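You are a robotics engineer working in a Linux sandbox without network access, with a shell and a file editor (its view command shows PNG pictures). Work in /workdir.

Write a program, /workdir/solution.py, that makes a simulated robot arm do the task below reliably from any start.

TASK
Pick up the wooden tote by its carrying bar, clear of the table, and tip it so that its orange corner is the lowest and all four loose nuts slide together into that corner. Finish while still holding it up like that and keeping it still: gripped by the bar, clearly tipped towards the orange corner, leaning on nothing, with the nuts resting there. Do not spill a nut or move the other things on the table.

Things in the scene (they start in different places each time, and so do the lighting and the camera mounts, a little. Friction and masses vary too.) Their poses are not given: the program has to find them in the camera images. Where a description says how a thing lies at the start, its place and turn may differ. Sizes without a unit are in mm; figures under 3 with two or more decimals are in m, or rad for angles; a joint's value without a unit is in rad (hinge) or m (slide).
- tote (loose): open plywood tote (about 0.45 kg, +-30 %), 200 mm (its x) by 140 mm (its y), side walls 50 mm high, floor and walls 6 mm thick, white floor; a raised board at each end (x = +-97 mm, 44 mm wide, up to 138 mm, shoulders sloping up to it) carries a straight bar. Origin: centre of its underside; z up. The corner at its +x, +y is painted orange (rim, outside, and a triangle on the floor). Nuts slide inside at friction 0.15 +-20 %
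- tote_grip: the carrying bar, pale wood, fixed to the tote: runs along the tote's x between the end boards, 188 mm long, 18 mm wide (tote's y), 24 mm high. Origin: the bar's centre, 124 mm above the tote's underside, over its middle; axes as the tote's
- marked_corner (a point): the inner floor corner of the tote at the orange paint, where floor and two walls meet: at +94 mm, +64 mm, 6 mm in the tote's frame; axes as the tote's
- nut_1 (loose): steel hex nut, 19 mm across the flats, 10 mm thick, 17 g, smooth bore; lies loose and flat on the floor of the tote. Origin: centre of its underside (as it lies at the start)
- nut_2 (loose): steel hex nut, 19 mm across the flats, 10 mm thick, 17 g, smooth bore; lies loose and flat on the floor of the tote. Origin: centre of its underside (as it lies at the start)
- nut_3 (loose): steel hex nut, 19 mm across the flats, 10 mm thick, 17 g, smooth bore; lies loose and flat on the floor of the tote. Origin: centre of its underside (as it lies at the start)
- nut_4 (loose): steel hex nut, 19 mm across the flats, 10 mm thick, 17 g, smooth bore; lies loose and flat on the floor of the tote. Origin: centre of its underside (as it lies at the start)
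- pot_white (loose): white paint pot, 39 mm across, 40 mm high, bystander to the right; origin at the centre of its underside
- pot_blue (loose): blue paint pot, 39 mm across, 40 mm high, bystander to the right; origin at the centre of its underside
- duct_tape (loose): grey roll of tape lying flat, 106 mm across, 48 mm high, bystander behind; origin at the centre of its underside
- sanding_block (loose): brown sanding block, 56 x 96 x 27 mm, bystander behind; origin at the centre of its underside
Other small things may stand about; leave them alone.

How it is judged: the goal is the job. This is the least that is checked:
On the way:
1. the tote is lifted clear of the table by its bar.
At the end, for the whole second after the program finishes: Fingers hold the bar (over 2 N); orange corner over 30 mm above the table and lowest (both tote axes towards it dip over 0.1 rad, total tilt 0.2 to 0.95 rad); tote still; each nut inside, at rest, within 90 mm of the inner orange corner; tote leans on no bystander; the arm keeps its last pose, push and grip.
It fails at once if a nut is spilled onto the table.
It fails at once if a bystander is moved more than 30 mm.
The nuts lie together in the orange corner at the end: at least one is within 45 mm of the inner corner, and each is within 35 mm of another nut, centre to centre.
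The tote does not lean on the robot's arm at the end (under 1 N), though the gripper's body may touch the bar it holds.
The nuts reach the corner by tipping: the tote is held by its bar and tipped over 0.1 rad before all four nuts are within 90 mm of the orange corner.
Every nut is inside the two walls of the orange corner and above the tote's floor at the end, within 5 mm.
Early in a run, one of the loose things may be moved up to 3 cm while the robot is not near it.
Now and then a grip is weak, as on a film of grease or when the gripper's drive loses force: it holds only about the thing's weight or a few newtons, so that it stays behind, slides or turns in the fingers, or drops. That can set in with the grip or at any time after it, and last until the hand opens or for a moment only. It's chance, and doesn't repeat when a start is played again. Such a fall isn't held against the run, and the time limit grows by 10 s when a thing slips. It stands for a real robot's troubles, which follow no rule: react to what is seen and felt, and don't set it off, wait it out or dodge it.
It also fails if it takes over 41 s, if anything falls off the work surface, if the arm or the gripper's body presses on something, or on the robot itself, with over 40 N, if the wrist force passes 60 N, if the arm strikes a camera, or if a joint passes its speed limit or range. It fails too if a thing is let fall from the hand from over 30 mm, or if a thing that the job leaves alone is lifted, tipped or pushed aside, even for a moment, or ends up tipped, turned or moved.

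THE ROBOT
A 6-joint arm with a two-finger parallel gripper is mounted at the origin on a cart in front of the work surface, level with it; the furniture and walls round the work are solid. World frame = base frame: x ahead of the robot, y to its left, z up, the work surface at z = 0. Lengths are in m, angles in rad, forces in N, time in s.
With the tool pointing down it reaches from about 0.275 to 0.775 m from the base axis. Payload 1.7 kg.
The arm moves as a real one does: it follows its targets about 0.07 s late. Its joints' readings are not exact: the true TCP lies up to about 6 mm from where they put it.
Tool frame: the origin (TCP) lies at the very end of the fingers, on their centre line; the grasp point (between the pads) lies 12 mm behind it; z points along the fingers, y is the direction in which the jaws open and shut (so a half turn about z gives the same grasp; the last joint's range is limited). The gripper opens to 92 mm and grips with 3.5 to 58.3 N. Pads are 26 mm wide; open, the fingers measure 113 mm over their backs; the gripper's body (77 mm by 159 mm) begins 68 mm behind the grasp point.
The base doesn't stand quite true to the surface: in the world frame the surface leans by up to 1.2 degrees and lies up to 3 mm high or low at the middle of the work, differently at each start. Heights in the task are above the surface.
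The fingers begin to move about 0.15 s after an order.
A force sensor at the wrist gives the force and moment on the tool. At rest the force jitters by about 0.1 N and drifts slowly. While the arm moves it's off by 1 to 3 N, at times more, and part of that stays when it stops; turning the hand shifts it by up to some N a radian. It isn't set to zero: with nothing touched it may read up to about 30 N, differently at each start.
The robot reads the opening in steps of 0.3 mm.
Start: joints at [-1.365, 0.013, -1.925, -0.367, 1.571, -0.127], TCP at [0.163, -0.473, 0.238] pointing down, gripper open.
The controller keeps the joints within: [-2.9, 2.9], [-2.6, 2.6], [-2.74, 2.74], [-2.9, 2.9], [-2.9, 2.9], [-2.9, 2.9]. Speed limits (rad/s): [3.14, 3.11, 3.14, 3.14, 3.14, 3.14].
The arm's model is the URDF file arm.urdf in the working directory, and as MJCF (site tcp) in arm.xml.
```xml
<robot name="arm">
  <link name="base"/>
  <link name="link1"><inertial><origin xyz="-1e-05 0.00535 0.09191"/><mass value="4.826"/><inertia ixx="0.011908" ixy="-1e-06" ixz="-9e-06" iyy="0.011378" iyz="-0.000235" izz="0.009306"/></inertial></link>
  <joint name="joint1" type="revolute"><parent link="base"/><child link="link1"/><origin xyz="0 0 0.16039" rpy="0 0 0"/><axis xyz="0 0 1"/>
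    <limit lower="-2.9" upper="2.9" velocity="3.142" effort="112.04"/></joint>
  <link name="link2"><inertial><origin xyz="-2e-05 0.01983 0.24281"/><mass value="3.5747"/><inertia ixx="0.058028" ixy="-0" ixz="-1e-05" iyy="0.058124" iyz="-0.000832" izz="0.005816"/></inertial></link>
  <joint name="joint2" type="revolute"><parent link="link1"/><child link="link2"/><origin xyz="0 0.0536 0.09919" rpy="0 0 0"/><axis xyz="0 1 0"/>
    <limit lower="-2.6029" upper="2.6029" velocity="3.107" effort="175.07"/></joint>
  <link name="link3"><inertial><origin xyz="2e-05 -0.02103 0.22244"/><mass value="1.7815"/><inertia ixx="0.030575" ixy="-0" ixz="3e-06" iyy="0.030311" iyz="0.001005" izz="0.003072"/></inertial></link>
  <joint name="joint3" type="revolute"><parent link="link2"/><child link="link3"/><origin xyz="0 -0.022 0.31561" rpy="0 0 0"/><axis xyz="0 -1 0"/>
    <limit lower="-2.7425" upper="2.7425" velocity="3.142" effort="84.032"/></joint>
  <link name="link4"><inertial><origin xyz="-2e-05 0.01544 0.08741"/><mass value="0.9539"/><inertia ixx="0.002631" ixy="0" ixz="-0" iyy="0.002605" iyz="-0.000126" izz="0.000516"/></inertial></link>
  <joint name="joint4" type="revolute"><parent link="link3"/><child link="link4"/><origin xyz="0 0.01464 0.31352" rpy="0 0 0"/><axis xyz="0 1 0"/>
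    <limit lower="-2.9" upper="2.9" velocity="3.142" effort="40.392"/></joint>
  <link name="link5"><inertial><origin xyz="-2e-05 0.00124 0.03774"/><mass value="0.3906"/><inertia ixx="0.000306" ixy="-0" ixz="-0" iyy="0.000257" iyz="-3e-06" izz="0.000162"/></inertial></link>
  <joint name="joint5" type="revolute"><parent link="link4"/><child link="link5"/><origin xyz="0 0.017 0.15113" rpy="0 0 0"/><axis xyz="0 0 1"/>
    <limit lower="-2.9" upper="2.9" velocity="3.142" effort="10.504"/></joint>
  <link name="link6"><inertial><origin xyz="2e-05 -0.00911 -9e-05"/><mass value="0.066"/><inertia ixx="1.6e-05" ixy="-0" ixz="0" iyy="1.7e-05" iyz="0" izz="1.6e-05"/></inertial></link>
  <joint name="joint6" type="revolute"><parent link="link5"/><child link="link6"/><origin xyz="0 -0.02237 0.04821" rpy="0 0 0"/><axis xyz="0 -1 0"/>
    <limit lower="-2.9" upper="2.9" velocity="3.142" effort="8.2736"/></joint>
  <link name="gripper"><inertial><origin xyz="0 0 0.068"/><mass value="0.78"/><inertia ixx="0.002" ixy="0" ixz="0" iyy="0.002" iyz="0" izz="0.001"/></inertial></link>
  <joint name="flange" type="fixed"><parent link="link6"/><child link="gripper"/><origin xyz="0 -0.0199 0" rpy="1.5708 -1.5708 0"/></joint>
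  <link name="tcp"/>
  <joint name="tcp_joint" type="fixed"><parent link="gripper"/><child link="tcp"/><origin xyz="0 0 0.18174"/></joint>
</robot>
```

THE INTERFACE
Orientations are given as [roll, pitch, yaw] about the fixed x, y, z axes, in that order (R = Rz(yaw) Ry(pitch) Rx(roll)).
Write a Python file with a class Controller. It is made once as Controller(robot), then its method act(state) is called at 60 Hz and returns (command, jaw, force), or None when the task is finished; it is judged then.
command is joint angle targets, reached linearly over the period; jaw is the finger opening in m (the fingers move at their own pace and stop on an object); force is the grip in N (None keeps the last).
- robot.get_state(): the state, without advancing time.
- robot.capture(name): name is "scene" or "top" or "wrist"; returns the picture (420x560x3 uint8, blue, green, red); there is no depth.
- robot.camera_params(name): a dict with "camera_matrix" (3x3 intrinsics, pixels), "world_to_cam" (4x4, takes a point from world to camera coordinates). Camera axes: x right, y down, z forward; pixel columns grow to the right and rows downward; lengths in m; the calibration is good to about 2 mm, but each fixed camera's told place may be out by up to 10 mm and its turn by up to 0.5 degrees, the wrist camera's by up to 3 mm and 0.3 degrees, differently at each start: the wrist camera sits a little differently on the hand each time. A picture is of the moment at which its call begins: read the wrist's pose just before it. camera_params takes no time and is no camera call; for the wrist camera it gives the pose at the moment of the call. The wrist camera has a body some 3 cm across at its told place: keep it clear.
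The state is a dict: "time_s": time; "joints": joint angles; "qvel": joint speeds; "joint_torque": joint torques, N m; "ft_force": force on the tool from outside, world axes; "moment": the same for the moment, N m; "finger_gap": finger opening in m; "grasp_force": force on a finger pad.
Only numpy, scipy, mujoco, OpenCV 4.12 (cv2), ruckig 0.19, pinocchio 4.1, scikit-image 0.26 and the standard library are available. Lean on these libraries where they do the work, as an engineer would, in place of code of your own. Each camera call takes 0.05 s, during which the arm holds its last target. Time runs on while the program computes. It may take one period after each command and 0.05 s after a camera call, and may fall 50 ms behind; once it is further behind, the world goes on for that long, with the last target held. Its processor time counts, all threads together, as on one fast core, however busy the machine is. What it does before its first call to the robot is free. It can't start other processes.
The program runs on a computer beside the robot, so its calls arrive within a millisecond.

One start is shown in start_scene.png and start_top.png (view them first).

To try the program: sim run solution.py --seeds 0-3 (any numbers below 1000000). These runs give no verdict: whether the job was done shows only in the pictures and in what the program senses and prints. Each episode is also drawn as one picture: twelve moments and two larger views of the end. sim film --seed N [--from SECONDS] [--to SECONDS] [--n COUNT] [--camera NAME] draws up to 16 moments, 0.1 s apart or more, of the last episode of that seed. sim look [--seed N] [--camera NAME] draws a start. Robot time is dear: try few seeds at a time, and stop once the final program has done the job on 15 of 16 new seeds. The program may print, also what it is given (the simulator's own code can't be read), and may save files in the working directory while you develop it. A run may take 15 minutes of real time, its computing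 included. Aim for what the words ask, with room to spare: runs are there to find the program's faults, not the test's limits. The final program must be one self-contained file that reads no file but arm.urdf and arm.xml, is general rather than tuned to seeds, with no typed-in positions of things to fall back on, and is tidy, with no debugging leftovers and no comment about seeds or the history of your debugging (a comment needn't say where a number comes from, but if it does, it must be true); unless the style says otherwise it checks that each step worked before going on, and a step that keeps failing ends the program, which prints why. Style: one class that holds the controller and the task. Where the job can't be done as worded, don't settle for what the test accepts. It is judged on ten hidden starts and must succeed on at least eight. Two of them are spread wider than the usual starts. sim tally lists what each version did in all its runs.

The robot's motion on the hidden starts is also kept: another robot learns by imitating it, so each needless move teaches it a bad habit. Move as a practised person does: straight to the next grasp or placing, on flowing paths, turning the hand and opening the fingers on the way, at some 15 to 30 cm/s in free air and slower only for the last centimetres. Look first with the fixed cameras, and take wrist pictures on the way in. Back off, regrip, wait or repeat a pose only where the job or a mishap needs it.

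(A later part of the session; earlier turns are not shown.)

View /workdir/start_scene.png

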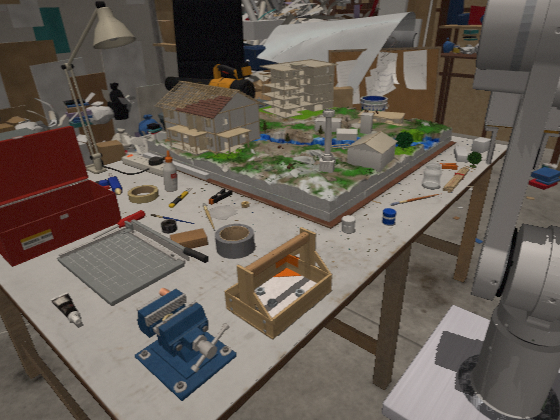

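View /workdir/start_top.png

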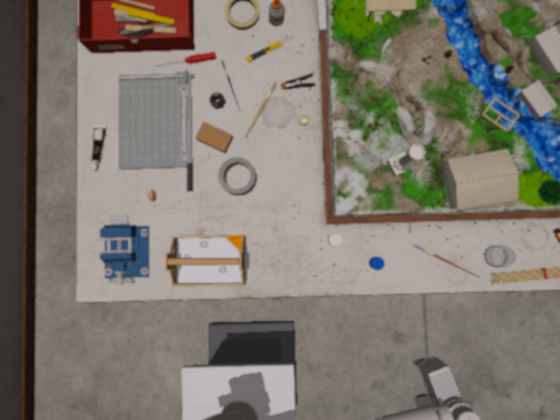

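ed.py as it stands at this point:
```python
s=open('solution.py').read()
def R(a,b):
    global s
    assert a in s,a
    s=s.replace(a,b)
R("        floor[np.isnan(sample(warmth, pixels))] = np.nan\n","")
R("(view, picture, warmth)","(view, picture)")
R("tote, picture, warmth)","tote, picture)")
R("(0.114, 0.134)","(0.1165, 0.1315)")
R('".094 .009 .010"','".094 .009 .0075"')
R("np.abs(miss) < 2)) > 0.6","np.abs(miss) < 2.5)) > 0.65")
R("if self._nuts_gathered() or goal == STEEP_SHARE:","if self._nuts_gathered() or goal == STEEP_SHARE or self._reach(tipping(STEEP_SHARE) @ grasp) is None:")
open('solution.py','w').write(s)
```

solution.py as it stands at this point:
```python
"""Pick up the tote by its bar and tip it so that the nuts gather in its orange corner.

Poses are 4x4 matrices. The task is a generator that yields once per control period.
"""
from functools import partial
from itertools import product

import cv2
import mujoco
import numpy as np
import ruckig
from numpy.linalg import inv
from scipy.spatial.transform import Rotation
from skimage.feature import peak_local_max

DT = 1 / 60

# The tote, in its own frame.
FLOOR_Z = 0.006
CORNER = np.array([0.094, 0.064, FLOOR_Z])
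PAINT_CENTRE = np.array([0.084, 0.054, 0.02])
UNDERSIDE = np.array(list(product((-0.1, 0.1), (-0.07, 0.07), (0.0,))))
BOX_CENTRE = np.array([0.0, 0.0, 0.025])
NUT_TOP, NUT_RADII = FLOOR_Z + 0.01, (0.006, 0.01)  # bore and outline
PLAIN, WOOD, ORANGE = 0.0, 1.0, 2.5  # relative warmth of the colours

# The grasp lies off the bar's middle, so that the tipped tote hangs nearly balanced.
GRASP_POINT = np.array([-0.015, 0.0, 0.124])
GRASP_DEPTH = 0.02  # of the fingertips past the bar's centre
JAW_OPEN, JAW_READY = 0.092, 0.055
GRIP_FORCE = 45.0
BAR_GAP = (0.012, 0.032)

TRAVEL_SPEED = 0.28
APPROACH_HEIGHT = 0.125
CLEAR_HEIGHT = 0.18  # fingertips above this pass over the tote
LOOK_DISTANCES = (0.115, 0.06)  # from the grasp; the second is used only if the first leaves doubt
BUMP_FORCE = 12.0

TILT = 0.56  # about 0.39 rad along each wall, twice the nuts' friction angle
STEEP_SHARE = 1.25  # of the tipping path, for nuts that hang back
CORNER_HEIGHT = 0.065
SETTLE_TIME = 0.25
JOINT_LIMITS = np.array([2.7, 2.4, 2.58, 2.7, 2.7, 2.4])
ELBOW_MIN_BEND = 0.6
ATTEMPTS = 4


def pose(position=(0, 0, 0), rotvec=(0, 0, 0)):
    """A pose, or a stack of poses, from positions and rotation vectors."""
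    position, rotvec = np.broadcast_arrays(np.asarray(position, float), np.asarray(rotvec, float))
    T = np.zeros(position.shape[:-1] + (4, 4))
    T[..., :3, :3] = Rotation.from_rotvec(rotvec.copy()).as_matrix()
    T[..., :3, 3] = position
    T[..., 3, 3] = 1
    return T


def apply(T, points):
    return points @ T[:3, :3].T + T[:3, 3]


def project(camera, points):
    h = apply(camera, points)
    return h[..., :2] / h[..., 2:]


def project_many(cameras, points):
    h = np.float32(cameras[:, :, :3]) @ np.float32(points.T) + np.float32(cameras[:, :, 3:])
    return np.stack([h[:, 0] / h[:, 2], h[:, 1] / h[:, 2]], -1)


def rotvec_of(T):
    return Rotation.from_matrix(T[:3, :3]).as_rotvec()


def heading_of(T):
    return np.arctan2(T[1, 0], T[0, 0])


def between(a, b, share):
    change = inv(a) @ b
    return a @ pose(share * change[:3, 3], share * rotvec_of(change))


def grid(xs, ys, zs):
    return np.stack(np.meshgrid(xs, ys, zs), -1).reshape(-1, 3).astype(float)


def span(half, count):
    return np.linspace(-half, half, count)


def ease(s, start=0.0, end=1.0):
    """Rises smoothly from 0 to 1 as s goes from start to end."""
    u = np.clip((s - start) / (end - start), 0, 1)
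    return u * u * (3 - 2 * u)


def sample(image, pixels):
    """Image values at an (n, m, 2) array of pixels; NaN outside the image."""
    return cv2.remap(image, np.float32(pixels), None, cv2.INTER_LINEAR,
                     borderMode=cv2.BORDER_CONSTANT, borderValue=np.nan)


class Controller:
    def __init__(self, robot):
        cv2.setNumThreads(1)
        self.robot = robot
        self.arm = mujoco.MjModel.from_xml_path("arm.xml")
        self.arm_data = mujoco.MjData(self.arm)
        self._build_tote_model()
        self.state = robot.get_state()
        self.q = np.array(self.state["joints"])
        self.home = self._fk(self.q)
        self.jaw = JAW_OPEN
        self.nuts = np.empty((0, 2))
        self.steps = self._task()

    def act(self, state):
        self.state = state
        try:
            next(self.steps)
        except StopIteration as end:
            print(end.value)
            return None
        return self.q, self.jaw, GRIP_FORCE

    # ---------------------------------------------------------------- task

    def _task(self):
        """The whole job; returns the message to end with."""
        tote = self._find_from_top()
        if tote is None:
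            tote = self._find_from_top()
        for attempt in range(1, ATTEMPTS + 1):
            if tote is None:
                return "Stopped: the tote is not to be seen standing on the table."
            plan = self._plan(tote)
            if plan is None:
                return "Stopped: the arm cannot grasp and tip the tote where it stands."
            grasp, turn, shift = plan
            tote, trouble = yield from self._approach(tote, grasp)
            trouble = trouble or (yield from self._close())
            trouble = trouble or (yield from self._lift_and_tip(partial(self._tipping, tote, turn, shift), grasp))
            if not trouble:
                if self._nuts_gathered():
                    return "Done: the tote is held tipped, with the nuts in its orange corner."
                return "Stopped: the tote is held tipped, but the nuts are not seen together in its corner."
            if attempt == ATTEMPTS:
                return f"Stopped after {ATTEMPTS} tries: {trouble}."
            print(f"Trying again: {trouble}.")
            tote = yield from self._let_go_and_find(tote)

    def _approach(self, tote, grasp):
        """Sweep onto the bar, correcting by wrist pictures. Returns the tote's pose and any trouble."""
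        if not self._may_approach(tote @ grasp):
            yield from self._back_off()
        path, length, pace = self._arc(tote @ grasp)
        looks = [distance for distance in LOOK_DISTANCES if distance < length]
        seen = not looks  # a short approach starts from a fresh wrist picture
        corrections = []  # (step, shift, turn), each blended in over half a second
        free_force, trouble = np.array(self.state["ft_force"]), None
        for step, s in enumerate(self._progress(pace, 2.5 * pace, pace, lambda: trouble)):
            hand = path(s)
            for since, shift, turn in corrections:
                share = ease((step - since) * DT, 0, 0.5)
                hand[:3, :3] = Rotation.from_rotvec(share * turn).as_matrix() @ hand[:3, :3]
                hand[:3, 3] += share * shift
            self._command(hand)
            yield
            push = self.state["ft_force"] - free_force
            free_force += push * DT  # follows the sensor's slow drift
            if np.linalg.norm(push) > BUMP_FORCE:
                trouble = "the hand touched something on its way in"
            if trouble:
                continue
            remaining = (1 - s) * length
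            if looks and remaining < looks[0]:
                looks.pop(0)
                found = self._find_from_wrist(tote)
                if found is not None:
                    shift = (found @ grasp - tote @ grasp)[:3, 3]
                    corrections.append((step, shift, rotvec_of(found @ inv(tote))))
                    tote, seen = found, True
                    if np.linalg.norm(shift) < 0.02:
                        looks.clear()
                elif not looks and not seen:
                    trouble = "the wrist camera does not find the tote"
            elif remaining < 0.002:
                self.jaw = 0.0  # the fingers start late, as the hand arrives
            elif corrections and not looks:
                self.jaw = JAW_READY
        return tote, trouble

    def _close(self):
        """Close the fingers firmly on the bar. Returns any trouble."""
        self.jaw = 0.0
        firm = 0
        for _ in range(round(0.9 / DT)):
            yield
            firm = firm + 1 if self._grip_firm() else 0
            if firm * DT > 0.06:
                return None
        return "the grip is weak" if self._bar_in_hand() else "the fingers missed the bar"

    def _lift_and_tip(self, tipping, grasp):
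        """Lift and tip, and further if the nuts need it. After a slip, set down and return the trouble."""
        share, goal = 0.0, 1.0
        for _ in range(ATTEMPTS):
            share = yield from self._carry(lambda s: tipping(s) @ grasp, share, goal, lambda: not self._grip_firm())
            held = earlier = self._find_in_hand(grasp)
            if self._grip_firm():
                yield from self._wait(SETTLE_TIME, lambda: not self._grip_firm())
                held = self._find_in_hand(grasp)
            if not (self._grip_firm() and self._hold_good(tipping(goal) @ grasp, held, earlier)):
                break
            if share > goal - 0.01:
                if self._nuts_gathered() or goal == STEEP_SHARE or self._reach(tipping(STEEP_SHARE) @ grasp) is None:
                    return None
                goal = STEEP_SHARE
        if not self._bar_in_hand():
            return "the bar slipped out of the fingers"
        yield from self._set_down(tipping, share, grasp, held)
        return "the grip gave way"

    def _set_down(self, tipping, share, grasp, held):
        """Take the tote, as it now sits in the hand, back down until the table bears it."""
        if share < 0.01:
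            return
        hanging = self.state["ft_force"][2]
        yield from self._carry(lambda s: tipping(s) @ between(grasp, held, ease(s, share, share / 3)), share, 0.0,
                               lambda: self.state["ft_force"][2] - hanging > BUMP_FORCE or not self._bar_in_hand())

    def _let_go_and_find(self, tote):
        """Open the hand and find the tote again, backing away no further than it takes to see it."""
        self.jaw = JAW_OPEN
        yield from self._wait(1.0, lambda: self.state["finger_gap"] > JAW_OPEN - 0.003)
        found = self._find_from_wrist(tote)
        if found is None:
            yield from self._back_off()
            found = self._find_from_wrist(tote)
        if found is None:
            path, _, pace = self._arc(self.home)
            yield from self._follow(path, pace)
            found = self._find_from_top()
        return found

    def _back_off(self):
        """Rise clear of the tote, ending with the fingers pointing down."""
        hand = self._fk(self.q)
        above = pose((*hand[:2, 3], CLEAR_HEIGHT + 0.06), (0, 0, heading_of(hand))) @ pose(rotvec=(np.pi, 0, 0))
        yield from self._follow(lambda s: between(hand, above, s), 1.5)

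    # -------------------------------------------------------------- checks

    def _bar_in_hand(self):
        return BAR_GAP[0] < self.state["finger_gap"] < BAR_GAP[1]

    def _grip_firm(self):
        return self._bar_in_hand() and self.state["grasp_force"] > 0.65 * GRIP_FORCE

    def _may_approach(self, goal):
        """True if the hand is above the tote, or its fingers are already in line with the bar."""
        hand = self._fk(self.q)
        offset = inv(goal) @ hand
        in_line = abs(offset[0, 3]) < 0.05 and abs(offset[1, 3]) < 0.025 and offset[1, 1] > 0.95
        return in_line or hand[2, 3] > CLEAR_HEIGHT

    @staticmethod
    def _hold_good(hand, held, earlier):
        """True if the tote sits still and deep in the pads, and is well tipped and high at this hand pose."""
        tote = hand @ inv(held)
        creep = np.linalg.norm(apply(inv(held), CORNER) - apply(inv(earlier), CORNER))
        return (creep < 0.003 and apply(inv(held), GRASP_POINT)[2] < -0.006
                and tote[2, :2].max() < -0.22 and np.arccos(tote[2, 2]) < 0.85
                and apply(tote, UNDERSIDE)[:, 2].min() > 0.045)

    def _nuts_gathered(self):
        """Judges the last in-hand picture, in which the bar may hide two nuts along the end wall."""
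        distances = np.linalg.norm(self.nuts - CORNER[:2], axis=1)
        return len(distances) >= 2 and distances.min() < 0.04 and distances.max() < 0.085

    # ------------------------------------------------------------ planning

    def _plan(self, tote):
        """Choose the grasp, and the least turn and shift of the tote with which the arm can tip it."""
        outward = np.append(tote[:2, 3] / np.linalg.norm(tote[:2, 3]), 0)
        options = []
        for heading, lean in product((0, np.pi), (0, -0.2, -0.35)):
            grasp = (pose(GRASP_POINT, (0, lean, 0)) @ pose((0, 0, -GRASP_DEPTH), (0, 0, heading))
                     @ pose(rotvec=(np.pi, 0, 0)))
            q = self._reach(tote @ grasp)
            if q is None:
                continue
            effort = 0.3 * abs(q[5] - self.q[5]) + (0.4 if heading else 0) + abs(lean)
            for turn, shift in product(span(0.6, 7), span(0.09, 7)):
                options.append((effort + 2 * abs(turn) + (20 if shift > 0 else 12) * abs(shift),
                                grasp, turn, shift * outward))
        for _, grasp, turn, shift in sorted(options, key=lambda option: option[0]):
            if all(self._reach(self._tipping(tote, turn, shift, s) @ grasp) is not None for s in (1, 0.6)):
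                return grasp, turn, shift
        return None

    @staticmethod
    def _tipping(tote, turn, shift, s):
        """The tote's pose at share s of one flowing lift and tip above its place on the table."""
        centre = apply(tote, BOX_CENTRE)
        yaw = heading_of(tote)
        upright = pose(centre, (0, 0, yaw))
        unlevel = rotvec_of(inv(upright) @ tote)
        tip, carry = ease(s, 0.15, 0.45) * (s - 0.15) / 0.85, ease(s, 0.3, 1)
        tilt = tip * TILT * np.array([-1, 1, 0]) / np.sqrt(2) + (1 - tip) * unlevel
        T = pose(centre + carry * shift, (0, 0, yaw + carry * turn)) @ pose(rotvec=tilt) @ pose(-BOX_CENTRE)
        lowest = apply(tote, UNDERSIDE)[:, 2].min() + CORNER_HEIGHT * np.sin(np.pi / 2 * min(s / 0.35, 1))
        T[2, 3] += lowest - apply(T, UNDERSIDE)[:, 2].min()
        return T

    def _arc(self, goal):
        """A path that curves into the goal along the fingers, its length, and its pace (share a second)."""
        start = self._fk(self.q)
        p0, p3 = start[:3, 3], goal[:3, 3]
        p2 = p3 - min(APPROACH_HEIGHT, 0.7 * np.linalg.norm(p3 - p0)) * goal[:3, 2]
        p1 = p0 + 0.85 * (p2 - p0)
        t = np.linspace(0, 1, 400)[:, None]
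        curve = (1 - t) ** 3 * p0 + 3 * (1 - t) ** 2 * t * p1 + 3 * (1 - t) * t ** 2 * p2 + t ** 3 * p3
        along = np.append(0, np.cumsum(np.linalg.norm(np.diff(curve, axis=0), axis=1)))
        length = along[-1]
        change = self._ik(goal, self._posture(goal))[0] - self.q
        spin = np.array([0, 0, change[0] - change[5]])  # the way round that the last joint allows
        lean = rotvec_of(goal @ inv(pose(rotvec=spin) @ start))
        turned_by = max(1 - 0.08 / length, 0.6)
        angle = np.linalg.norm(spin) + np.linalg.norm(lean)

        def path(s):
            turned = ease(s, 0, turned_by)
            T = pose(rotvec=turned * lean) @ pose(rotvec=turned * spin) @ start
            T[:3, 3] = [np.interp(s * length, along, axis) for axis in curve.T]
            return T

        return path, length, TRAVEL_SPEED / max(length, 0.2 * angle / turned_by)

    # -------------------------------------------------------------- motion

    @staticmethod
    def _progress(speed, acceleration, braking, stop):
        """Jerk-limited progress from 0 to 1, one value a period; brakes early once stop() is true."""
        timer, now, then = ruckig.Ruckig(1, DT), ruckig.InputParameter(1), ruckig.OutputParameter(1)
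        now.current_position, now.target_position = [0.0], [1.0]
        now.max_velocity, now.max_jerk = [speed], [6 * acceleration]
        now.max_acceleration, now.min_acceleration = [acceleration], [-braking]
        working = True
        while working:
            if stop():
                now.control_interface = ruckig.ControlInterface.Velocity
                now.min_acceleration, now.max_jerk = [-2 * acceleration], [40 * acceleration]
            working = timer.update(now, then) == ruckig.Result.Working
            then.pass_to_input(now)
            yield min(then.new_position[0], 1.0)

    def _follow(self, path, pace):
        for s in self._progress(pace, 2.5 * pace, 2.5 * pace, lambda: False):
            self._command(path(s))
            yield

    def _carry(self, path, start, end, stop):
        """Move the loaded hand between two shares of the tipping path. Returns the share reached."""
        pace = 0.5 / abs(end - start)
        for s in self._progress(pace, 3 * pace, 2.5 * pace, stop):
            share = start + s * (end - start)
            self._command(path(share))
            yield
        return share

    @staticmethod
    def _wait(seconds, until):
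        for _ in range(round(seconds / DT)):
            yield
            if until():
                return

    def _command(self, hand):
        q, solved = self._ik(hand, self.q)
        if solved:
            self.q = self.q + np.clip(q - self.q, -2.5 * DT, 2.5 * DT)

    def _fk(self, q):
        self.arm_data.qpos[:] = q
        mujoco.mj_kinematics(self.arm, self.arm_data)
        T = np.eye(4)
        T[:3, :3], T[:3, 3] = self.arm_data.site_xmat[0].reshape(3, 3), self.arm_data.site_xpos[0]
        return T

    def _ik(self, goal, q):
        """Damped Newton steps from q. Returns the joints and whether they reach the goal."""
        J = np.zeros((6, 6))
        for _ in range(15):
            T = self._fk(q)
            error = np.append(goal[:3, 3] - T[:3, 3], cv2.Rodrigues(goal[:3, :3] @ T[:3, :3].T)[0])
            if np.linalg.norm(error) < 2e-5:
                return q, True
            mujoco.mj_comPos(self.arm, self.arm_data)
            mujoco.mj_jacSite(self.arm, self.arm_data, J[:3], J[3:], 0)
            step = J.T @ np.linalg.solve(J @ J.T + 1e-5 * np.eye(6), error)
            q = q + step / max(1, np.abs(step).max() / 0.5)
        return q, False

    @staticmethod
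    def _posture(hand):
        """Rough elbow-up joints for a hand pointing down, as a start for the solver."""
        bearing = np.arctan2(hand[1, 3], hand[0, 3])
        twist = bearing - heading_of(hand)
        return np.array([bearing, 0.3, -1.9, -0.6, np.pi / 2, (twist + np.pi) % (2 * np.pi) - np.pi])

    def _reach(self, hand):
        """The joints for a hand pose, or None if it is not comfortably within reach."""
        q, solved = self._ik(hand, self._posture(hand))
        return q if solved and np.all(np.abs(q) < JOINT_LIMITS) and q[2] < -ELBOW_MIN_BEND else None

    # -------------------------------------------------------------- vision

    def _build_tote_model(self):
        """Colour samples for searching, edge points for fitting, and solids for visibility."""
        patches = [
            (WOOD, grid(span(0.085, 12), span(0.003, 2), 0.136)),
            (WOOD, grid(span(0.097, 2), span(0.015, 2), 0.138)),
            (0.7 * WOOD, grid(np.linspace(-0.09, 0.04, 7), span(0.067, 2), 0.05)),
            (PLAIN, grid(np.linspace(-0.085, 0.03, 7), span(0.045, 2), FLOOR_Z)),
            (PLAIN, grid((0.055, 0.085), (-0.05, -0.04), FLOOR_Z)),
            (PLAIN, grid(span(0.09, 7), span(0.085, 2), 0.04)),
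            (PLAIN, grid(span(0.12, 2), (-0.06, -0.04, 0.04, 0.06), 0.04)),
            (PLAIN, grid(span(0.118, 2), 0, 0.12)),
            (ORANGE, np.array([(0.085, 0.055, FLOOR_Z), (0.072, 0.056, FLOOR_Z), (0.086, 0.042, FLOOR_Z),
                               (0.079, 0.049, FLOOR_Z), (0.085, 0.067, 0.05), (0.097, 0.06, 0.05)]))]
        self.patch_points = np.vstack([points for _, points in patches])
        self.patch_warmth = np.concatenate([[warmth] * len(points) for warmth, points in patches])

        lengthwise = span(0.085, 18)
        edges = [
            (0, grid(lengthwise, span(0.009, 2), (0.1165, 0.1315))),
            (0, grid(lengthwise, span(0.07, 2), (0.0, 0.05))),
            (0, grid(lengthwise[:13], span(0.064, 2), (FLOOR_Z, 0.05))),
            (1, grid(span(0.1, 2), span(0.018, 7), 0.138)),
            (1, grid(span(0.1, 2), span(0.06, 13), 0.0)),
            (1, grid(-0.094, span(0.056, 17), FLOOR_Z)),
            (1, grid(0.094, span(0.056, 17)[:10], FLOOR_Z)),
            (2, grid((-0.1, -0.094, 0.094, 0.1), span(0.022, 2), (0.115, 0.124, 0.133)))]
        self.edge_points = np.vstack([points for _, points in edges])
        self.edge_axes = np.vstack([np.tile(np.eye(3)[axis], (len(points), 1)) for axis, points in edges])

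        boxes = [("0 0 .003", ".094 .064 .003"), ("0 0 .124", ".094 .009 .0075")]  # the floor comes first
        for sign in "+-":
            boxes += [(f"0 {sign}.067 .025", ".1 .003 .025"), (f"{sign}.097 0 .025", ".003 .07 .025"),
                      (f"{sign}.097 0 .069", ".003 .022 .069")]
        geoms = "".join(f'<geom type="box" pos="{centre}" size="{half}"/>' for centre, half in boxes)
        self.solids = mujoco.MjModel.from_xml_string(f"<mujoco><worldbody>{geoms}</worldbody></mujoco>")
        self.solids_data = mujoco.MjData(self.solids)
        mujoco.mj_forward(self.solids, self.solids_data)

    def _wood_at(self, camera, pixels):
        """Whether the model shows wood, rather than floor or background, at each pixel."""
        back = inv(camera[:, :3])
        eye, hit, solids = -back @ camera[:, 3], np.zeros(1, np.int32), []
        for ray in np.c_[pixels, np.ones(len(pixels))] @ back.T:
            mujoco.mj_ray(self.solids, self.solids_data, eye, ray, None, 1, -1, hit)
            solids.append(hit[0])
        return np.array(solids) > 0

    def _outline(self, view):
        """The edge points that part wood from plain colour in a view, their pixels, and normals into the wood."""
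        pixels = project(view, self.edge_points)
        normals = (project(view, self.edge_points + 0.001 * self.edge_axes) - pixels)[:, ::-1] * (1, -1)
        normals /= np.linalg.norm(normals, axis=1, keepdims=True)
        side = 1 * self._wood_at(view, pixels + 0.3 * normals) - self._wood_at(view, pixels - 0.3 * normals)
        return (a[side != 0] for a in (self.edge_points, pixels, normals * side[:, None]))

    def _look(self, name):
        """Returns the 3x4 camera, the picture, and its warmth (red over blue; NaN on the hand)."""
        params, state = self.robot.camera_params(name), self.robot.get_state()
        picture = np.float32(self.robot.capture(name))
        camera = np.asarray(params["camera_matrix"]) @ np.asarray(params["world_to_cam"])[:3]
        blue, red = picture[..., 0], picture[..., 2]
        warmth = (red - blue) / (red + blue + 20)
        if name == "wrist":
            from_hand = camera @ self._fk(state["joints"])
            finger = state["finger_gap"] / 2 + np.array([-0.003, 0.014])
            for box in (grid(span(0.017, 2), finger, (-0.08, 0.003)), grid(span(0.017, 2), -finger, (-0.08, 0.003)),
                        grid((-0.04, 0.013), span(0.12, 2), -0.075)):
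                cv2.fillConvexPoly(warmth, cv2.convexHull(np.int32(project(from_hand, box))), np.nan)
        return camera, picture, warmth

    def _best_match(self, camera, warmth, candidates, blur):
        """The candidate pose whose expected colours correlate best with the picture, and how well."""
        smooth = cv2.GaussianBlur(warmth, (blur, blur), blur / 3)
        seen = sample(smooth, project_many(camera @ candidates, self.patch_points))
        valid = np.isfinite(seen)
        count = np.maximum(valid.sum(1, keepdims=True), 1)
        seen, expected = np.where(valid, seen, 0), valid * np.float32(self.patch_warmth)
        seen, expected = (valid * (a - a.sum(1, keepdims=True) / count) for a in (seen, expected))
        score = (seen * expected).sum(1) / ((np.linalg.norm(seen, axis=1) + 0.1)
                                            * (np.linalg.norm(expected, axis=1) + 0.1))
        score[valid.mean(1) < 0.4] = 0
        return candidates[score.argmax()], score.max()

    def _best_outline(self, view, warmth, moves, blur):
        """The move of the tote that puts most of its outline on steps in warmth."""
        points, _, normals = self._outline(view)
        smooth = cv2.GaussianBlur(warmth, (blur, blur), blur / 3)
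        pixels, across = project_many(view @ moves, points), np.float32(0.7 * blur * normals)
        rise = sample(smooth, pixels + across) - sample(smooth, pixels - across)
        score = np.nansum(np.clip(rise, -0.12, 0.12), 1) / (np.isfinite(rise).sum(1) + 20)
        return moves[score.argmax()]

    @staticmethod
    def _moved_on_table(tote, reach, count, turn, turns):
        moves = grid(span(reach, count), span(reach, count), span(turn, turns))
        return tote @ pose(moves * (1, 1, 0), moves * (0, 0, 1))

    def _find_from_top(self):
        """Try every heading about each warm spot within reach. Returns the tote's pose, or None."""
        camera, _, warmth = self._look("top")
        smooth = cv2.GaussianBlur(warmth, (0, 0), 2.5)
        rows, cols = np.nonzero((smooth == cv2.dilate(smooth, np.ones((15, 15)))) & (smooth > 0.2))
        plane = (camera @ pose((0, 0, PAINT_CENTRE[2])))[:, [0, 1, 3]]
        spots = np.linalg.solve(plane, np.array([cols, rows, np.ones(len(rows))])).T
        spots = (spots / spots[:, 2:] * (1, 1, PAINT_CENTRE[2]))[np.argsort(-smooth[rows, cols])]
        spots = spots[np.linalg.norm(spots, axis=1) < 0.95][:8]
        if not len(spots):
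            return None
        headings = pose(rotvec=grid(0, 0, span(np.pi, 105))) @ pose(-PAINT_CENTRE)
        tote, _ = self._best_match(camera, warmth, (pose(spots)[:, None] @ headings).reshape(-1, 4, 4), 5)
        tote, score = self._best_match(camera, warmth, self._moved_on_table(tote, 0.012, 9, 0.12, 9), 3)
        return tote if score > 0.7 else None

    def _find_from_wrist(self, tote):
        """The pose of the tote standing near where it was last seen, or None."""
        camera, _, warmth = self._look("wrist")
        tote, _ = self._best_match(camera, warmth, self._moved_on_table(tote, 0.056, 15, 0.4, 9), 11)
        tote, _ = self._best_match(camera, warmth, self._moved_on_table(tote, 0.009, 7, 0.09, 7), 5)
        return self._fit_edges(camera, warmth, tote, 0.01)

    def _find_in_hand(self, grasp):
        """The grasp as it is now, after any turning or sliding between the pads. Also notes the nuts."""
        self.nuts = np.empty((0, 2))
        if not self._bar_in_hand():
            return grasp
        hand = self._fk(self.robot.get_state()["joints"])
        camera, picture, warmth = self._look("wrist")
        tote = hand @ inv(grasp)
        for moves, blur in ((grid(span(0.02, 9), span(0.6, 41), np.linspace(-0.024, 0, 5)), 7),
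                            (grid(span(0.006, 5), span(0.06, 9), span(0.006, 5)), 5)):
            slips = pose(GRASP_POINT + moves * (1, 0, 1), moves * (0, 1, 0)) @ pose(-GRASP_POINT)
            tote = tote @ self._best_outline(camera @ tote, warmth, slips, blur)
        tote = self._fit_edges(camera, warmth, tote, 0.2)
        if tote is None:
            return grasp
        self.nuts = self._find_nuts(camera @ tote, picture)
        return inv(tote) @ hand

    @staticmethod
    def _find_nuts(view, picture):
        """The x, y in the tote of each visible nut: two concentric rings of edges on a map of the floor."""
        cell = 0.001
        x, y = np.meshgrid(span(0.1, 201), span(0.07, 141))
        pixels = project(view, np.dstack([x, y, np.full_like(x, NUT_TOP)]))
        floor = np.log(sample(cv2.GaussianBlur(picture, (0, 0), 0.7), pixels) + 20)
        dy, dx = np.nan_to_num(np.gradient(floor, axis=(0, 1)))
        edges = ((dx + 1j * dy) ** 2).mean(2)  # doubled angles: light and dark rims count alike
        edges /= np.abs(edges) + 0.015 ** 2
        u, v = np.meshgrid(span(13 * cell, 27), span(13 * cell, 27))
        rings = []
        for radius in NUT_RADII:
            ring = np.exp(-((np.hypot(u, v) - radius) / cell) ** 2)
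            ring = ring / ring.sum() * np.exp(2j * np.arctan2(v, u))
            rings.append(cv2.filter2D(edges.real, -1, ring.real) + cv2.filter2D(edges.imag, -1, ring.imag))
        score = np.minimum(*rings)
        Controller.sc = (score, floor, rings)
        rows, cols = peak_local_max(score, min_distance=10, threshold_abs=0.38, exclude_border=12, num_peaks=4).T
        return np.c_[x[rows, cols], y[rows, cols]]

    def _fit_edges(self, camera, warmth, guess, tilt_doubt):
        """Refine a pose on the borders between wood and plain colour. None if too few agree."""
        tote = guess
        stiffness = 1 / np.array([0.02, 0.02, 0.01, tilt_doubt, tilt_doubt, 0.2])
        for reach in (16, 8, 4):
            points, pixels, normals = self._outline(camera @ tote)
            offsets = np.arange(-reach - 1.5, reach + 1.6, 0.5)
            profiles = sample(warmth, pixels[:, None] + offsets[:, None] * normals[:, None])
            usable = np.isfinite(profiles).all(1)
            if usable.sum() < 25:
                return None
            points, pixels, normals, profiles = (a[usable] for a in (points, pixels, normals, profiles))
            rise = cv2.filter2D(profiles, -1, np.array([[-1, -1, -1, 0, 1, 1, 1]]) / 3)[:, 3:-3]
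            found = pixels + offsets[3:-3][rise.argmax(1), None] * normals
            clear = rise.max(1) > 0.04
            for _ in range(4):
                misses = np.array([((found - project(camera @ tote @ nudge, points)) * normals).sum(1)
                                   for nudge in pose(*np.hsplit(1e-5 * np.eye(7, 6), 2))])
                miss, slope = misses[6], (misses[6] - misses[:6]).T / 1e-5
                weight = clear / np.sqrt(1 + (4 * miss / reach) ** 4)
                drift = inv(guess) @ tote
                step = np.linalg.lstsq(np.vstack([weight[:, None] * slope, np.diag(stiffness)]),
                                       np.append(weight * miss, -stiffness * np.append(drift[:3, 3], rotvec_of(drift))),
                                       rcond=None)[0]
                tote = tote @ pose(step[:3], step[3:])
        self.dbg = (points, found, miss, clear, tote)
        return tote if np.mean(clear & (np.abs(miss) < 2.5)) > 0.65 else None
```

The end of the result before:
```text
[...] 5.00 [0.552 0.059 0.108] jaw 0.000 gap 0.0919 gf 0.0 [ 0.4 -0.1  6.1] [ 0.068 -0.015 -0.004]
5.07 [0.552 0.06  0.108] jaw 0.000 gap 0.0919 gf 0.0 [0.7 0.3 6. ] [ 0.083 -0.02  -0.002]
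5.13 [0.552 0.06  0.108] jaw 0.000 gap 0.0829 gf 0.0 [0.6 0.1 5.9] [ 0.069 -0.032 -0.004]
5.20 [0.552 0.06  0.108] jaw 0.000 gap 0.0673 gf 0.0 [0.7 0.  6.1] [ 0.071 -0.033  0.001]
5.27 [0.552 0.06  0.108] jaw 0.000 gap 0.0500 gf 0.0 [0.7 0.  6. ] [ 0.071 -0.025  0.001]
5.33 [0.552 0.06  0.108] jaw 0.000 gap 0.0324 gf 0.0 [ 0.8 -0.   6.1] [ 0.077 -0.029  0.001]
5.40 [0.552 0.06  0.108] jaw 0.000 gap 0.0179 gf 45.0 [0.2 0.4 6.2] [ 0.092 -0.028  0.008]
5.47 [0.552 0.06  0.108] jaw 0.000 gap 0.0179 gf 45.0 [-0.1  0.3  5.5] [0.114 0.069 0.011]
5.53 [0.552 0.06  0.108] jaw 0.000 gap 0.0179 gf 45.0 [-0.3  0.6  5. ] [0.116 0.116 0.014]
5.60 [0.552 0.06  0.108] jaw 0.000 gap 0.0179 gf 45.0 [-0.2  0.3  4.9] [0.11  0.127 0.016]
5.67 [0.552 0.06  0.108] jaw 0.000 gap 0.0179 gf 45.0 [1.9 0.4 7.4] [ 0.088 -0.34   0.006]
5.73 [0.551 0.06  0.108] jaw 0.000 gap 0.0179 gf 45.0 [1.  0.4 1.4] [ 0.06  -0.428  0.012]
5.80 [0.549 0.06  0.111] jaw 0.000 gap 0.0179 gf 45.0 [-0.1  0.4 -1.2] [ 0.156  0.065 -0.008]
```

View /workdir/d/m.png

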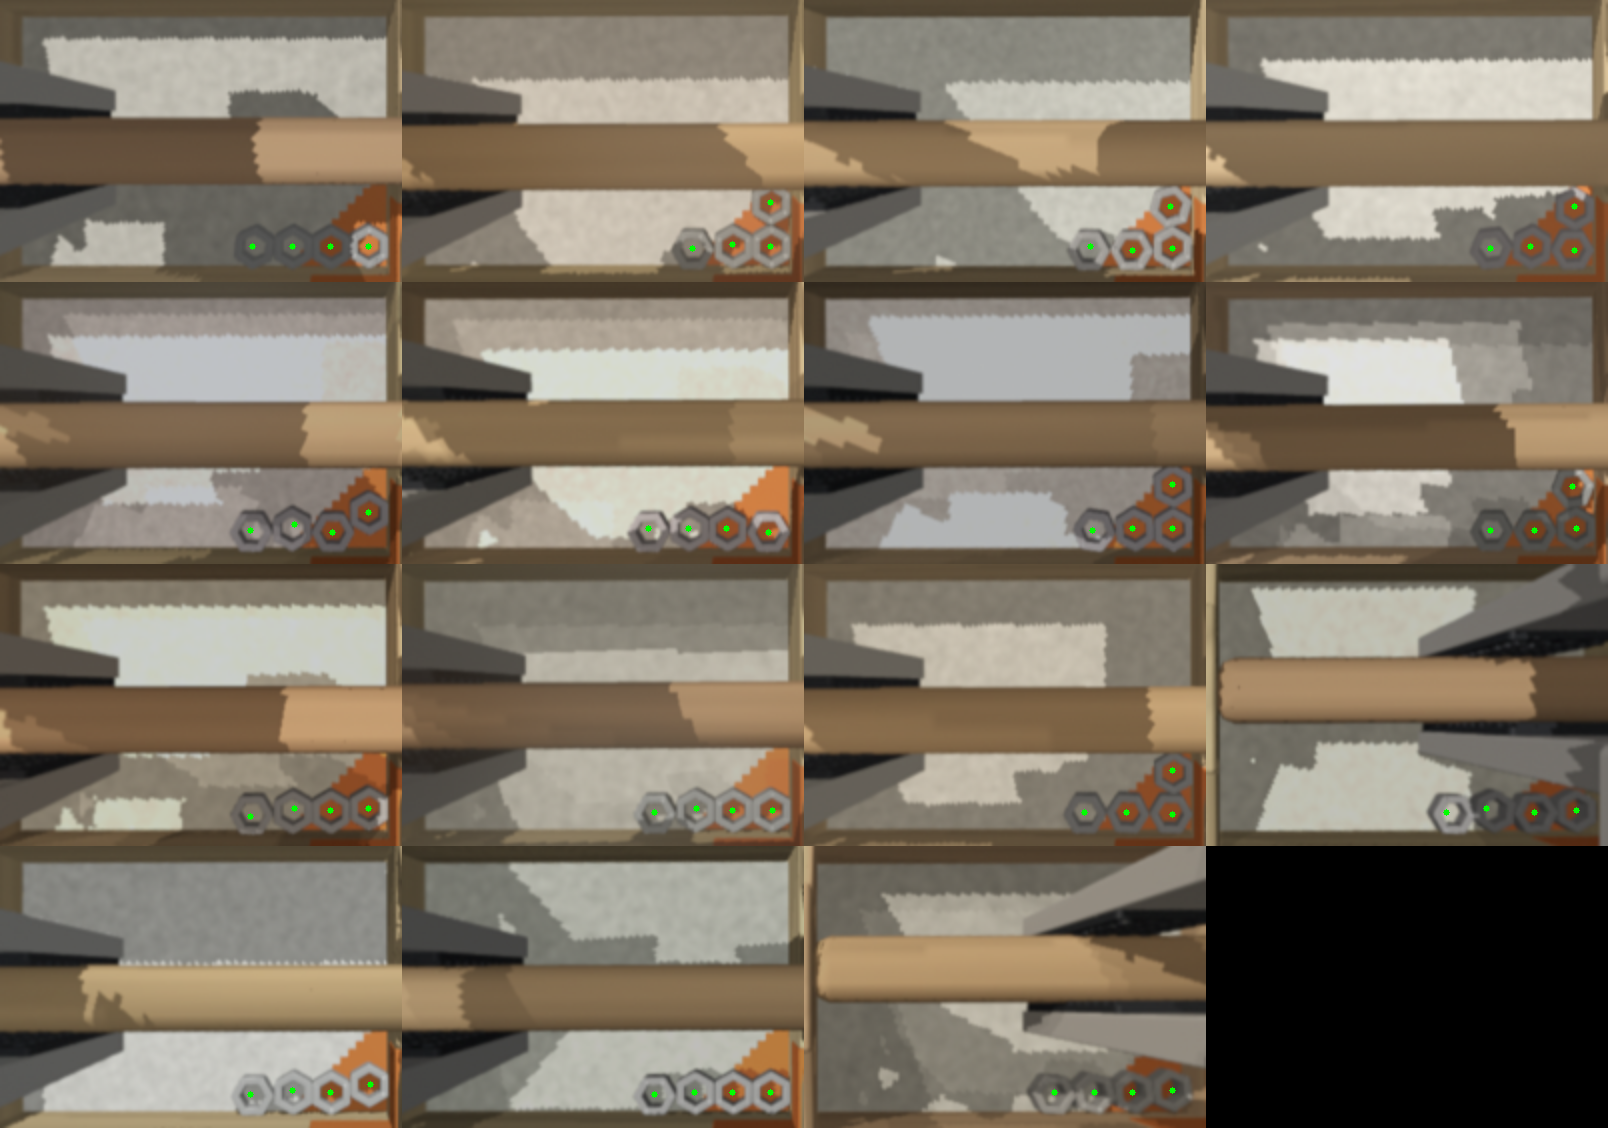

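```bash
cd /workdir; cat > ed.py <<'E'
s=open('solution.py').read()
def R(a,b):
    global s
    assert a in s,a
    s=s.replace(a,b)
R("def _moved_on_table(tote, reach","def _table_moves(reach")
R("return tote @ pose(moves * (1, 1, 0)","return pose(moves * (1, 1, 0)")
R("        tote, _ = self._best_match(camera, warmth, self._moved_on_table(tote, 0.009, 7, 0.09, 7), 5)\n","        tote = tote @ self._best_outline(camera @ tote, warmth, self._table_moves(0.021, 13, 0.12, 9), 5)\n")
R("self._moved_on_table(tote, ","tote @ self._table_moves(")
open('solution.py','w').write(s)
E
python3 ed.py; python3 off.py 0 1 2 3 4 5 6 7 8 9 10 21 30 33 34 | sed 's/.*\] \[//'
cat > inj.sh <<'E'
# seed, start, duration, jaw, force
cat solution.py devtail.py > dev.py; cat >> dev.py <<F
_B2=Controller
class Controller(_B2):
    over=False
    def act(s,st):
        r=super().act(st)
        if r and not s.over and st['time_s']>$2:
            if s.jaw>0 or st['time_s']>$2+$3: s.over=True
            else: return r[0],$4,$5
        return r
F
sim run dev.py --seeds $1 | tee d/out.txt
awk '/^seed/{s=$2; sub(":","",s)} /^ *tag/{system("mv d/r_"$2".pkl d/s"s".pkl")}' d/out.txt
E
bash inj.sh 15 5.4 9 0.0 3.5; bash inj.sh 12 4.8 0.15 0.0 3.5; bash inj.sh 11 5.4 9 0.0195 3.5
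```

```text
0. 0. 0. 0. 0. 0. 0. 0.]
0. 0. 0. 0. 0. 0. 0. 0.]
1. 1. 1. 1. 1. 1. 1. 1.]
0. 0. 0. 0. 0. 0. 0. 0.]
0. 0. 0. 0. 0. 0. 0. 0.]
1. 1. 1. 1. 1. 1. 1. 1.]
0. 1. 0. 0. 0. 1. 0. 1.]
1. 1. 1. 1. 1. 1. 1. 1.]
0. 0. 0. 0. 0. 0. 0. 0.]
1. 1. 1. 1. 1. 1. 1. 1.]
0. 0. 0. 0. 0. 0. 0. 0.]
1. 1. 1. 1. 1. 1. 1. 1.]
3. 3. 3. 3. 3. 3. 3. 3.]
1. 1. 2. 1. 2. 1. 1. 1.]
1. 1. 1. 1. 1. 1. 1. 1.]
seed 15: ran (15.43 s)
  peaks (forces smoothed over 0.04 s; joint_speed as a share of its limit): {'wrist_N': 6.09, 'joint_speed': 0.4}
  printed:
    tag 989502
    top [ 0.6191 -0.0276] yaw -2.20 plan (array([1., 0., 0.]), (np.float64(0.0), array([ 0., -0.,  0.])))
    t 2.50 tote [ 0.6352 -0.0325  0.0046] yaw -2.22 dip [ 0.018 -0.005] low 0.002 tcp [ 0.0524 -0.0259  0.1997]
    fit failed at 5.6667
       nuts [] cpu 0.016
    Trying again: the grip gave way.
    t 8.32 tote [ 0.6347 -0.0411  0.0048] yaw -2.22 dip [ 0.036 -0.006] low 0.001 tcp [-0.0243 -0.0044  0.1034]
    top [ 0.6347 -0.0411] yaw -2.22 plan (array([1., 0., 0.]), (np.float64(0.0), array([ 0., -0.,  0.])))
    t 9.55 tote [ 0.6463 -0.0293  0.003 ] yaw -2.22 dip [ 0.024 -0.005] low 0.000 tcp [ 0.0028 -0.0031  0.1063]
       nuts [18. 52. 34.] cpu 0.028
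    Trying again: the grip gave way.
    t 10.47 tote [ 0.6251 -0.0542  0.0046] yaw -2.22 dip [ 0.035 -0.008] low 0.001 tcp [-0.0127 -0.0023  0.1066]
    top [ 0.6251 -0.0542] yaw -2.22 plan (array([1., 0., 0.]), (np.float64(0.0), array([ 0., -0.,  0.])))
    t 13.78 tote [ 0.6249 -0.0425  0.1279] yaw -2.30 dip [0.38  0.381] low 0.065 tcp [-0.0151 -0.0032  0.1047]
       nuts [14. 31. 70. 49.] cpu 0.024
    t 14.08 tote [ 0.6248 -0.0431  0.1275] yaw -2.30 dip [0.38  0.382] low 0.064 tcp [-0.015  -0.0032  0.1047]
       nuts [16. 31. 70. 49.] cpu 0.025
    Done: the tote is held tipped, with the nuts in its orange corner.
seed 15 drawn, picture: /workdir/pics/film_17_15.png
1 run
seed 12: ran (12.73 s)
  peaks (forces smoothed over 0.04 s; joint_speed as a share of its limit): {'wrist_N': 6.97, 'joint_speed': 0.46}
  printed:
    tag 1278627
    top [ 0.553  -0.0905] yaw 1.33 plan (array([1., 0., 0.]), (np.float64(0.0), array([ 0., -0.,  0.])))
    t 2.08 tote [ 0.5596 -0.093   0.0058] yaw 1.37 dip [0.016 0.02 ] low 0.003 tcp [-0.0679  0.0411  0.2018]
    t 5.07 tote [ 0.5578 -0.0957  0.105 ] yaw 1.35 dip [0.244 0.201] low 0.067 tcp [-0.0169 -0.0014  0.1066]
       nuts [41. 97. 53.] cpu 0.028
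    t 5.37 tote [ 0.5629 -0.097   0.107 ] yaw 1.34 dip [0.245 0.243] low 0.066 tcp [-0.0167 -0.0008  0.1064]
       nuts [23. 28. 49. 43.] cpu 0.029
    Trying again: the grip gave way.
    t 7.82 tote [ 0.5599 -0.0935  0.0064] yaw 1.38 dip [0.021 0.022] low 0.003 tcp [-0.0168 -0.0014  0.1063]
    top [ 0.5599 -0.0935] yaw 1.38 plan (array([1., 0., 0.]), (np.float64(0.0), array([ 0., -0.,  0.])))
    t 11.08 tote [ 0.5668 -0.103   0.1292] yaw 1.30 dip [0.379 0.381] low 0.066 tcp [-0.0158 -0.0006  0.106 ]
       nuts [23. 28. 49. 43.] cpu 0.026
    t 11.38 tote [ 0.5669 -0.1034  0.1293] yaw 1.30 dip [0.381 0.382] low 0.066 tcp [-0.0157 -0.0005  0.106 ]
       nuts [23. 28. 48. 43.] cpu 0.024
    Done: the tote is held tipped, with the nuts in its orange corner.
seed 12 drawn, picture: /workdir/pics/film_18_12.png
1 run
seed 11: stopped at 7.68 s: the force at the wrist passed 60 N (7.68 s)
  peaks (forces smoothed over 0.04 s; joint_speed as a share of its limit): {'wrist_N': 60.11, 'joint_speed': 0.31}
  printed:
    tag 1166117
    top [0.4519 0.026 ] yaw -1.57 plan (array([1., 0., 0.]), (np.float64(0.0), array([0., 0., 0.])))
    t 2.28 tote [ 0.4711  0.0248 -0.0032] yaw -1.57 dip [0.01  0.002] low -0.004 tcp [ 0.0364 -0.0524  0.2075]
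    fit failed at 5.6667
       nuts [] cpu 0.018
seed 11 drawn, picture: /workdir/pics/film_19_11.png
1 run
mv: cannot stat 'd/r_1166117.pkl': No such file or directory
```

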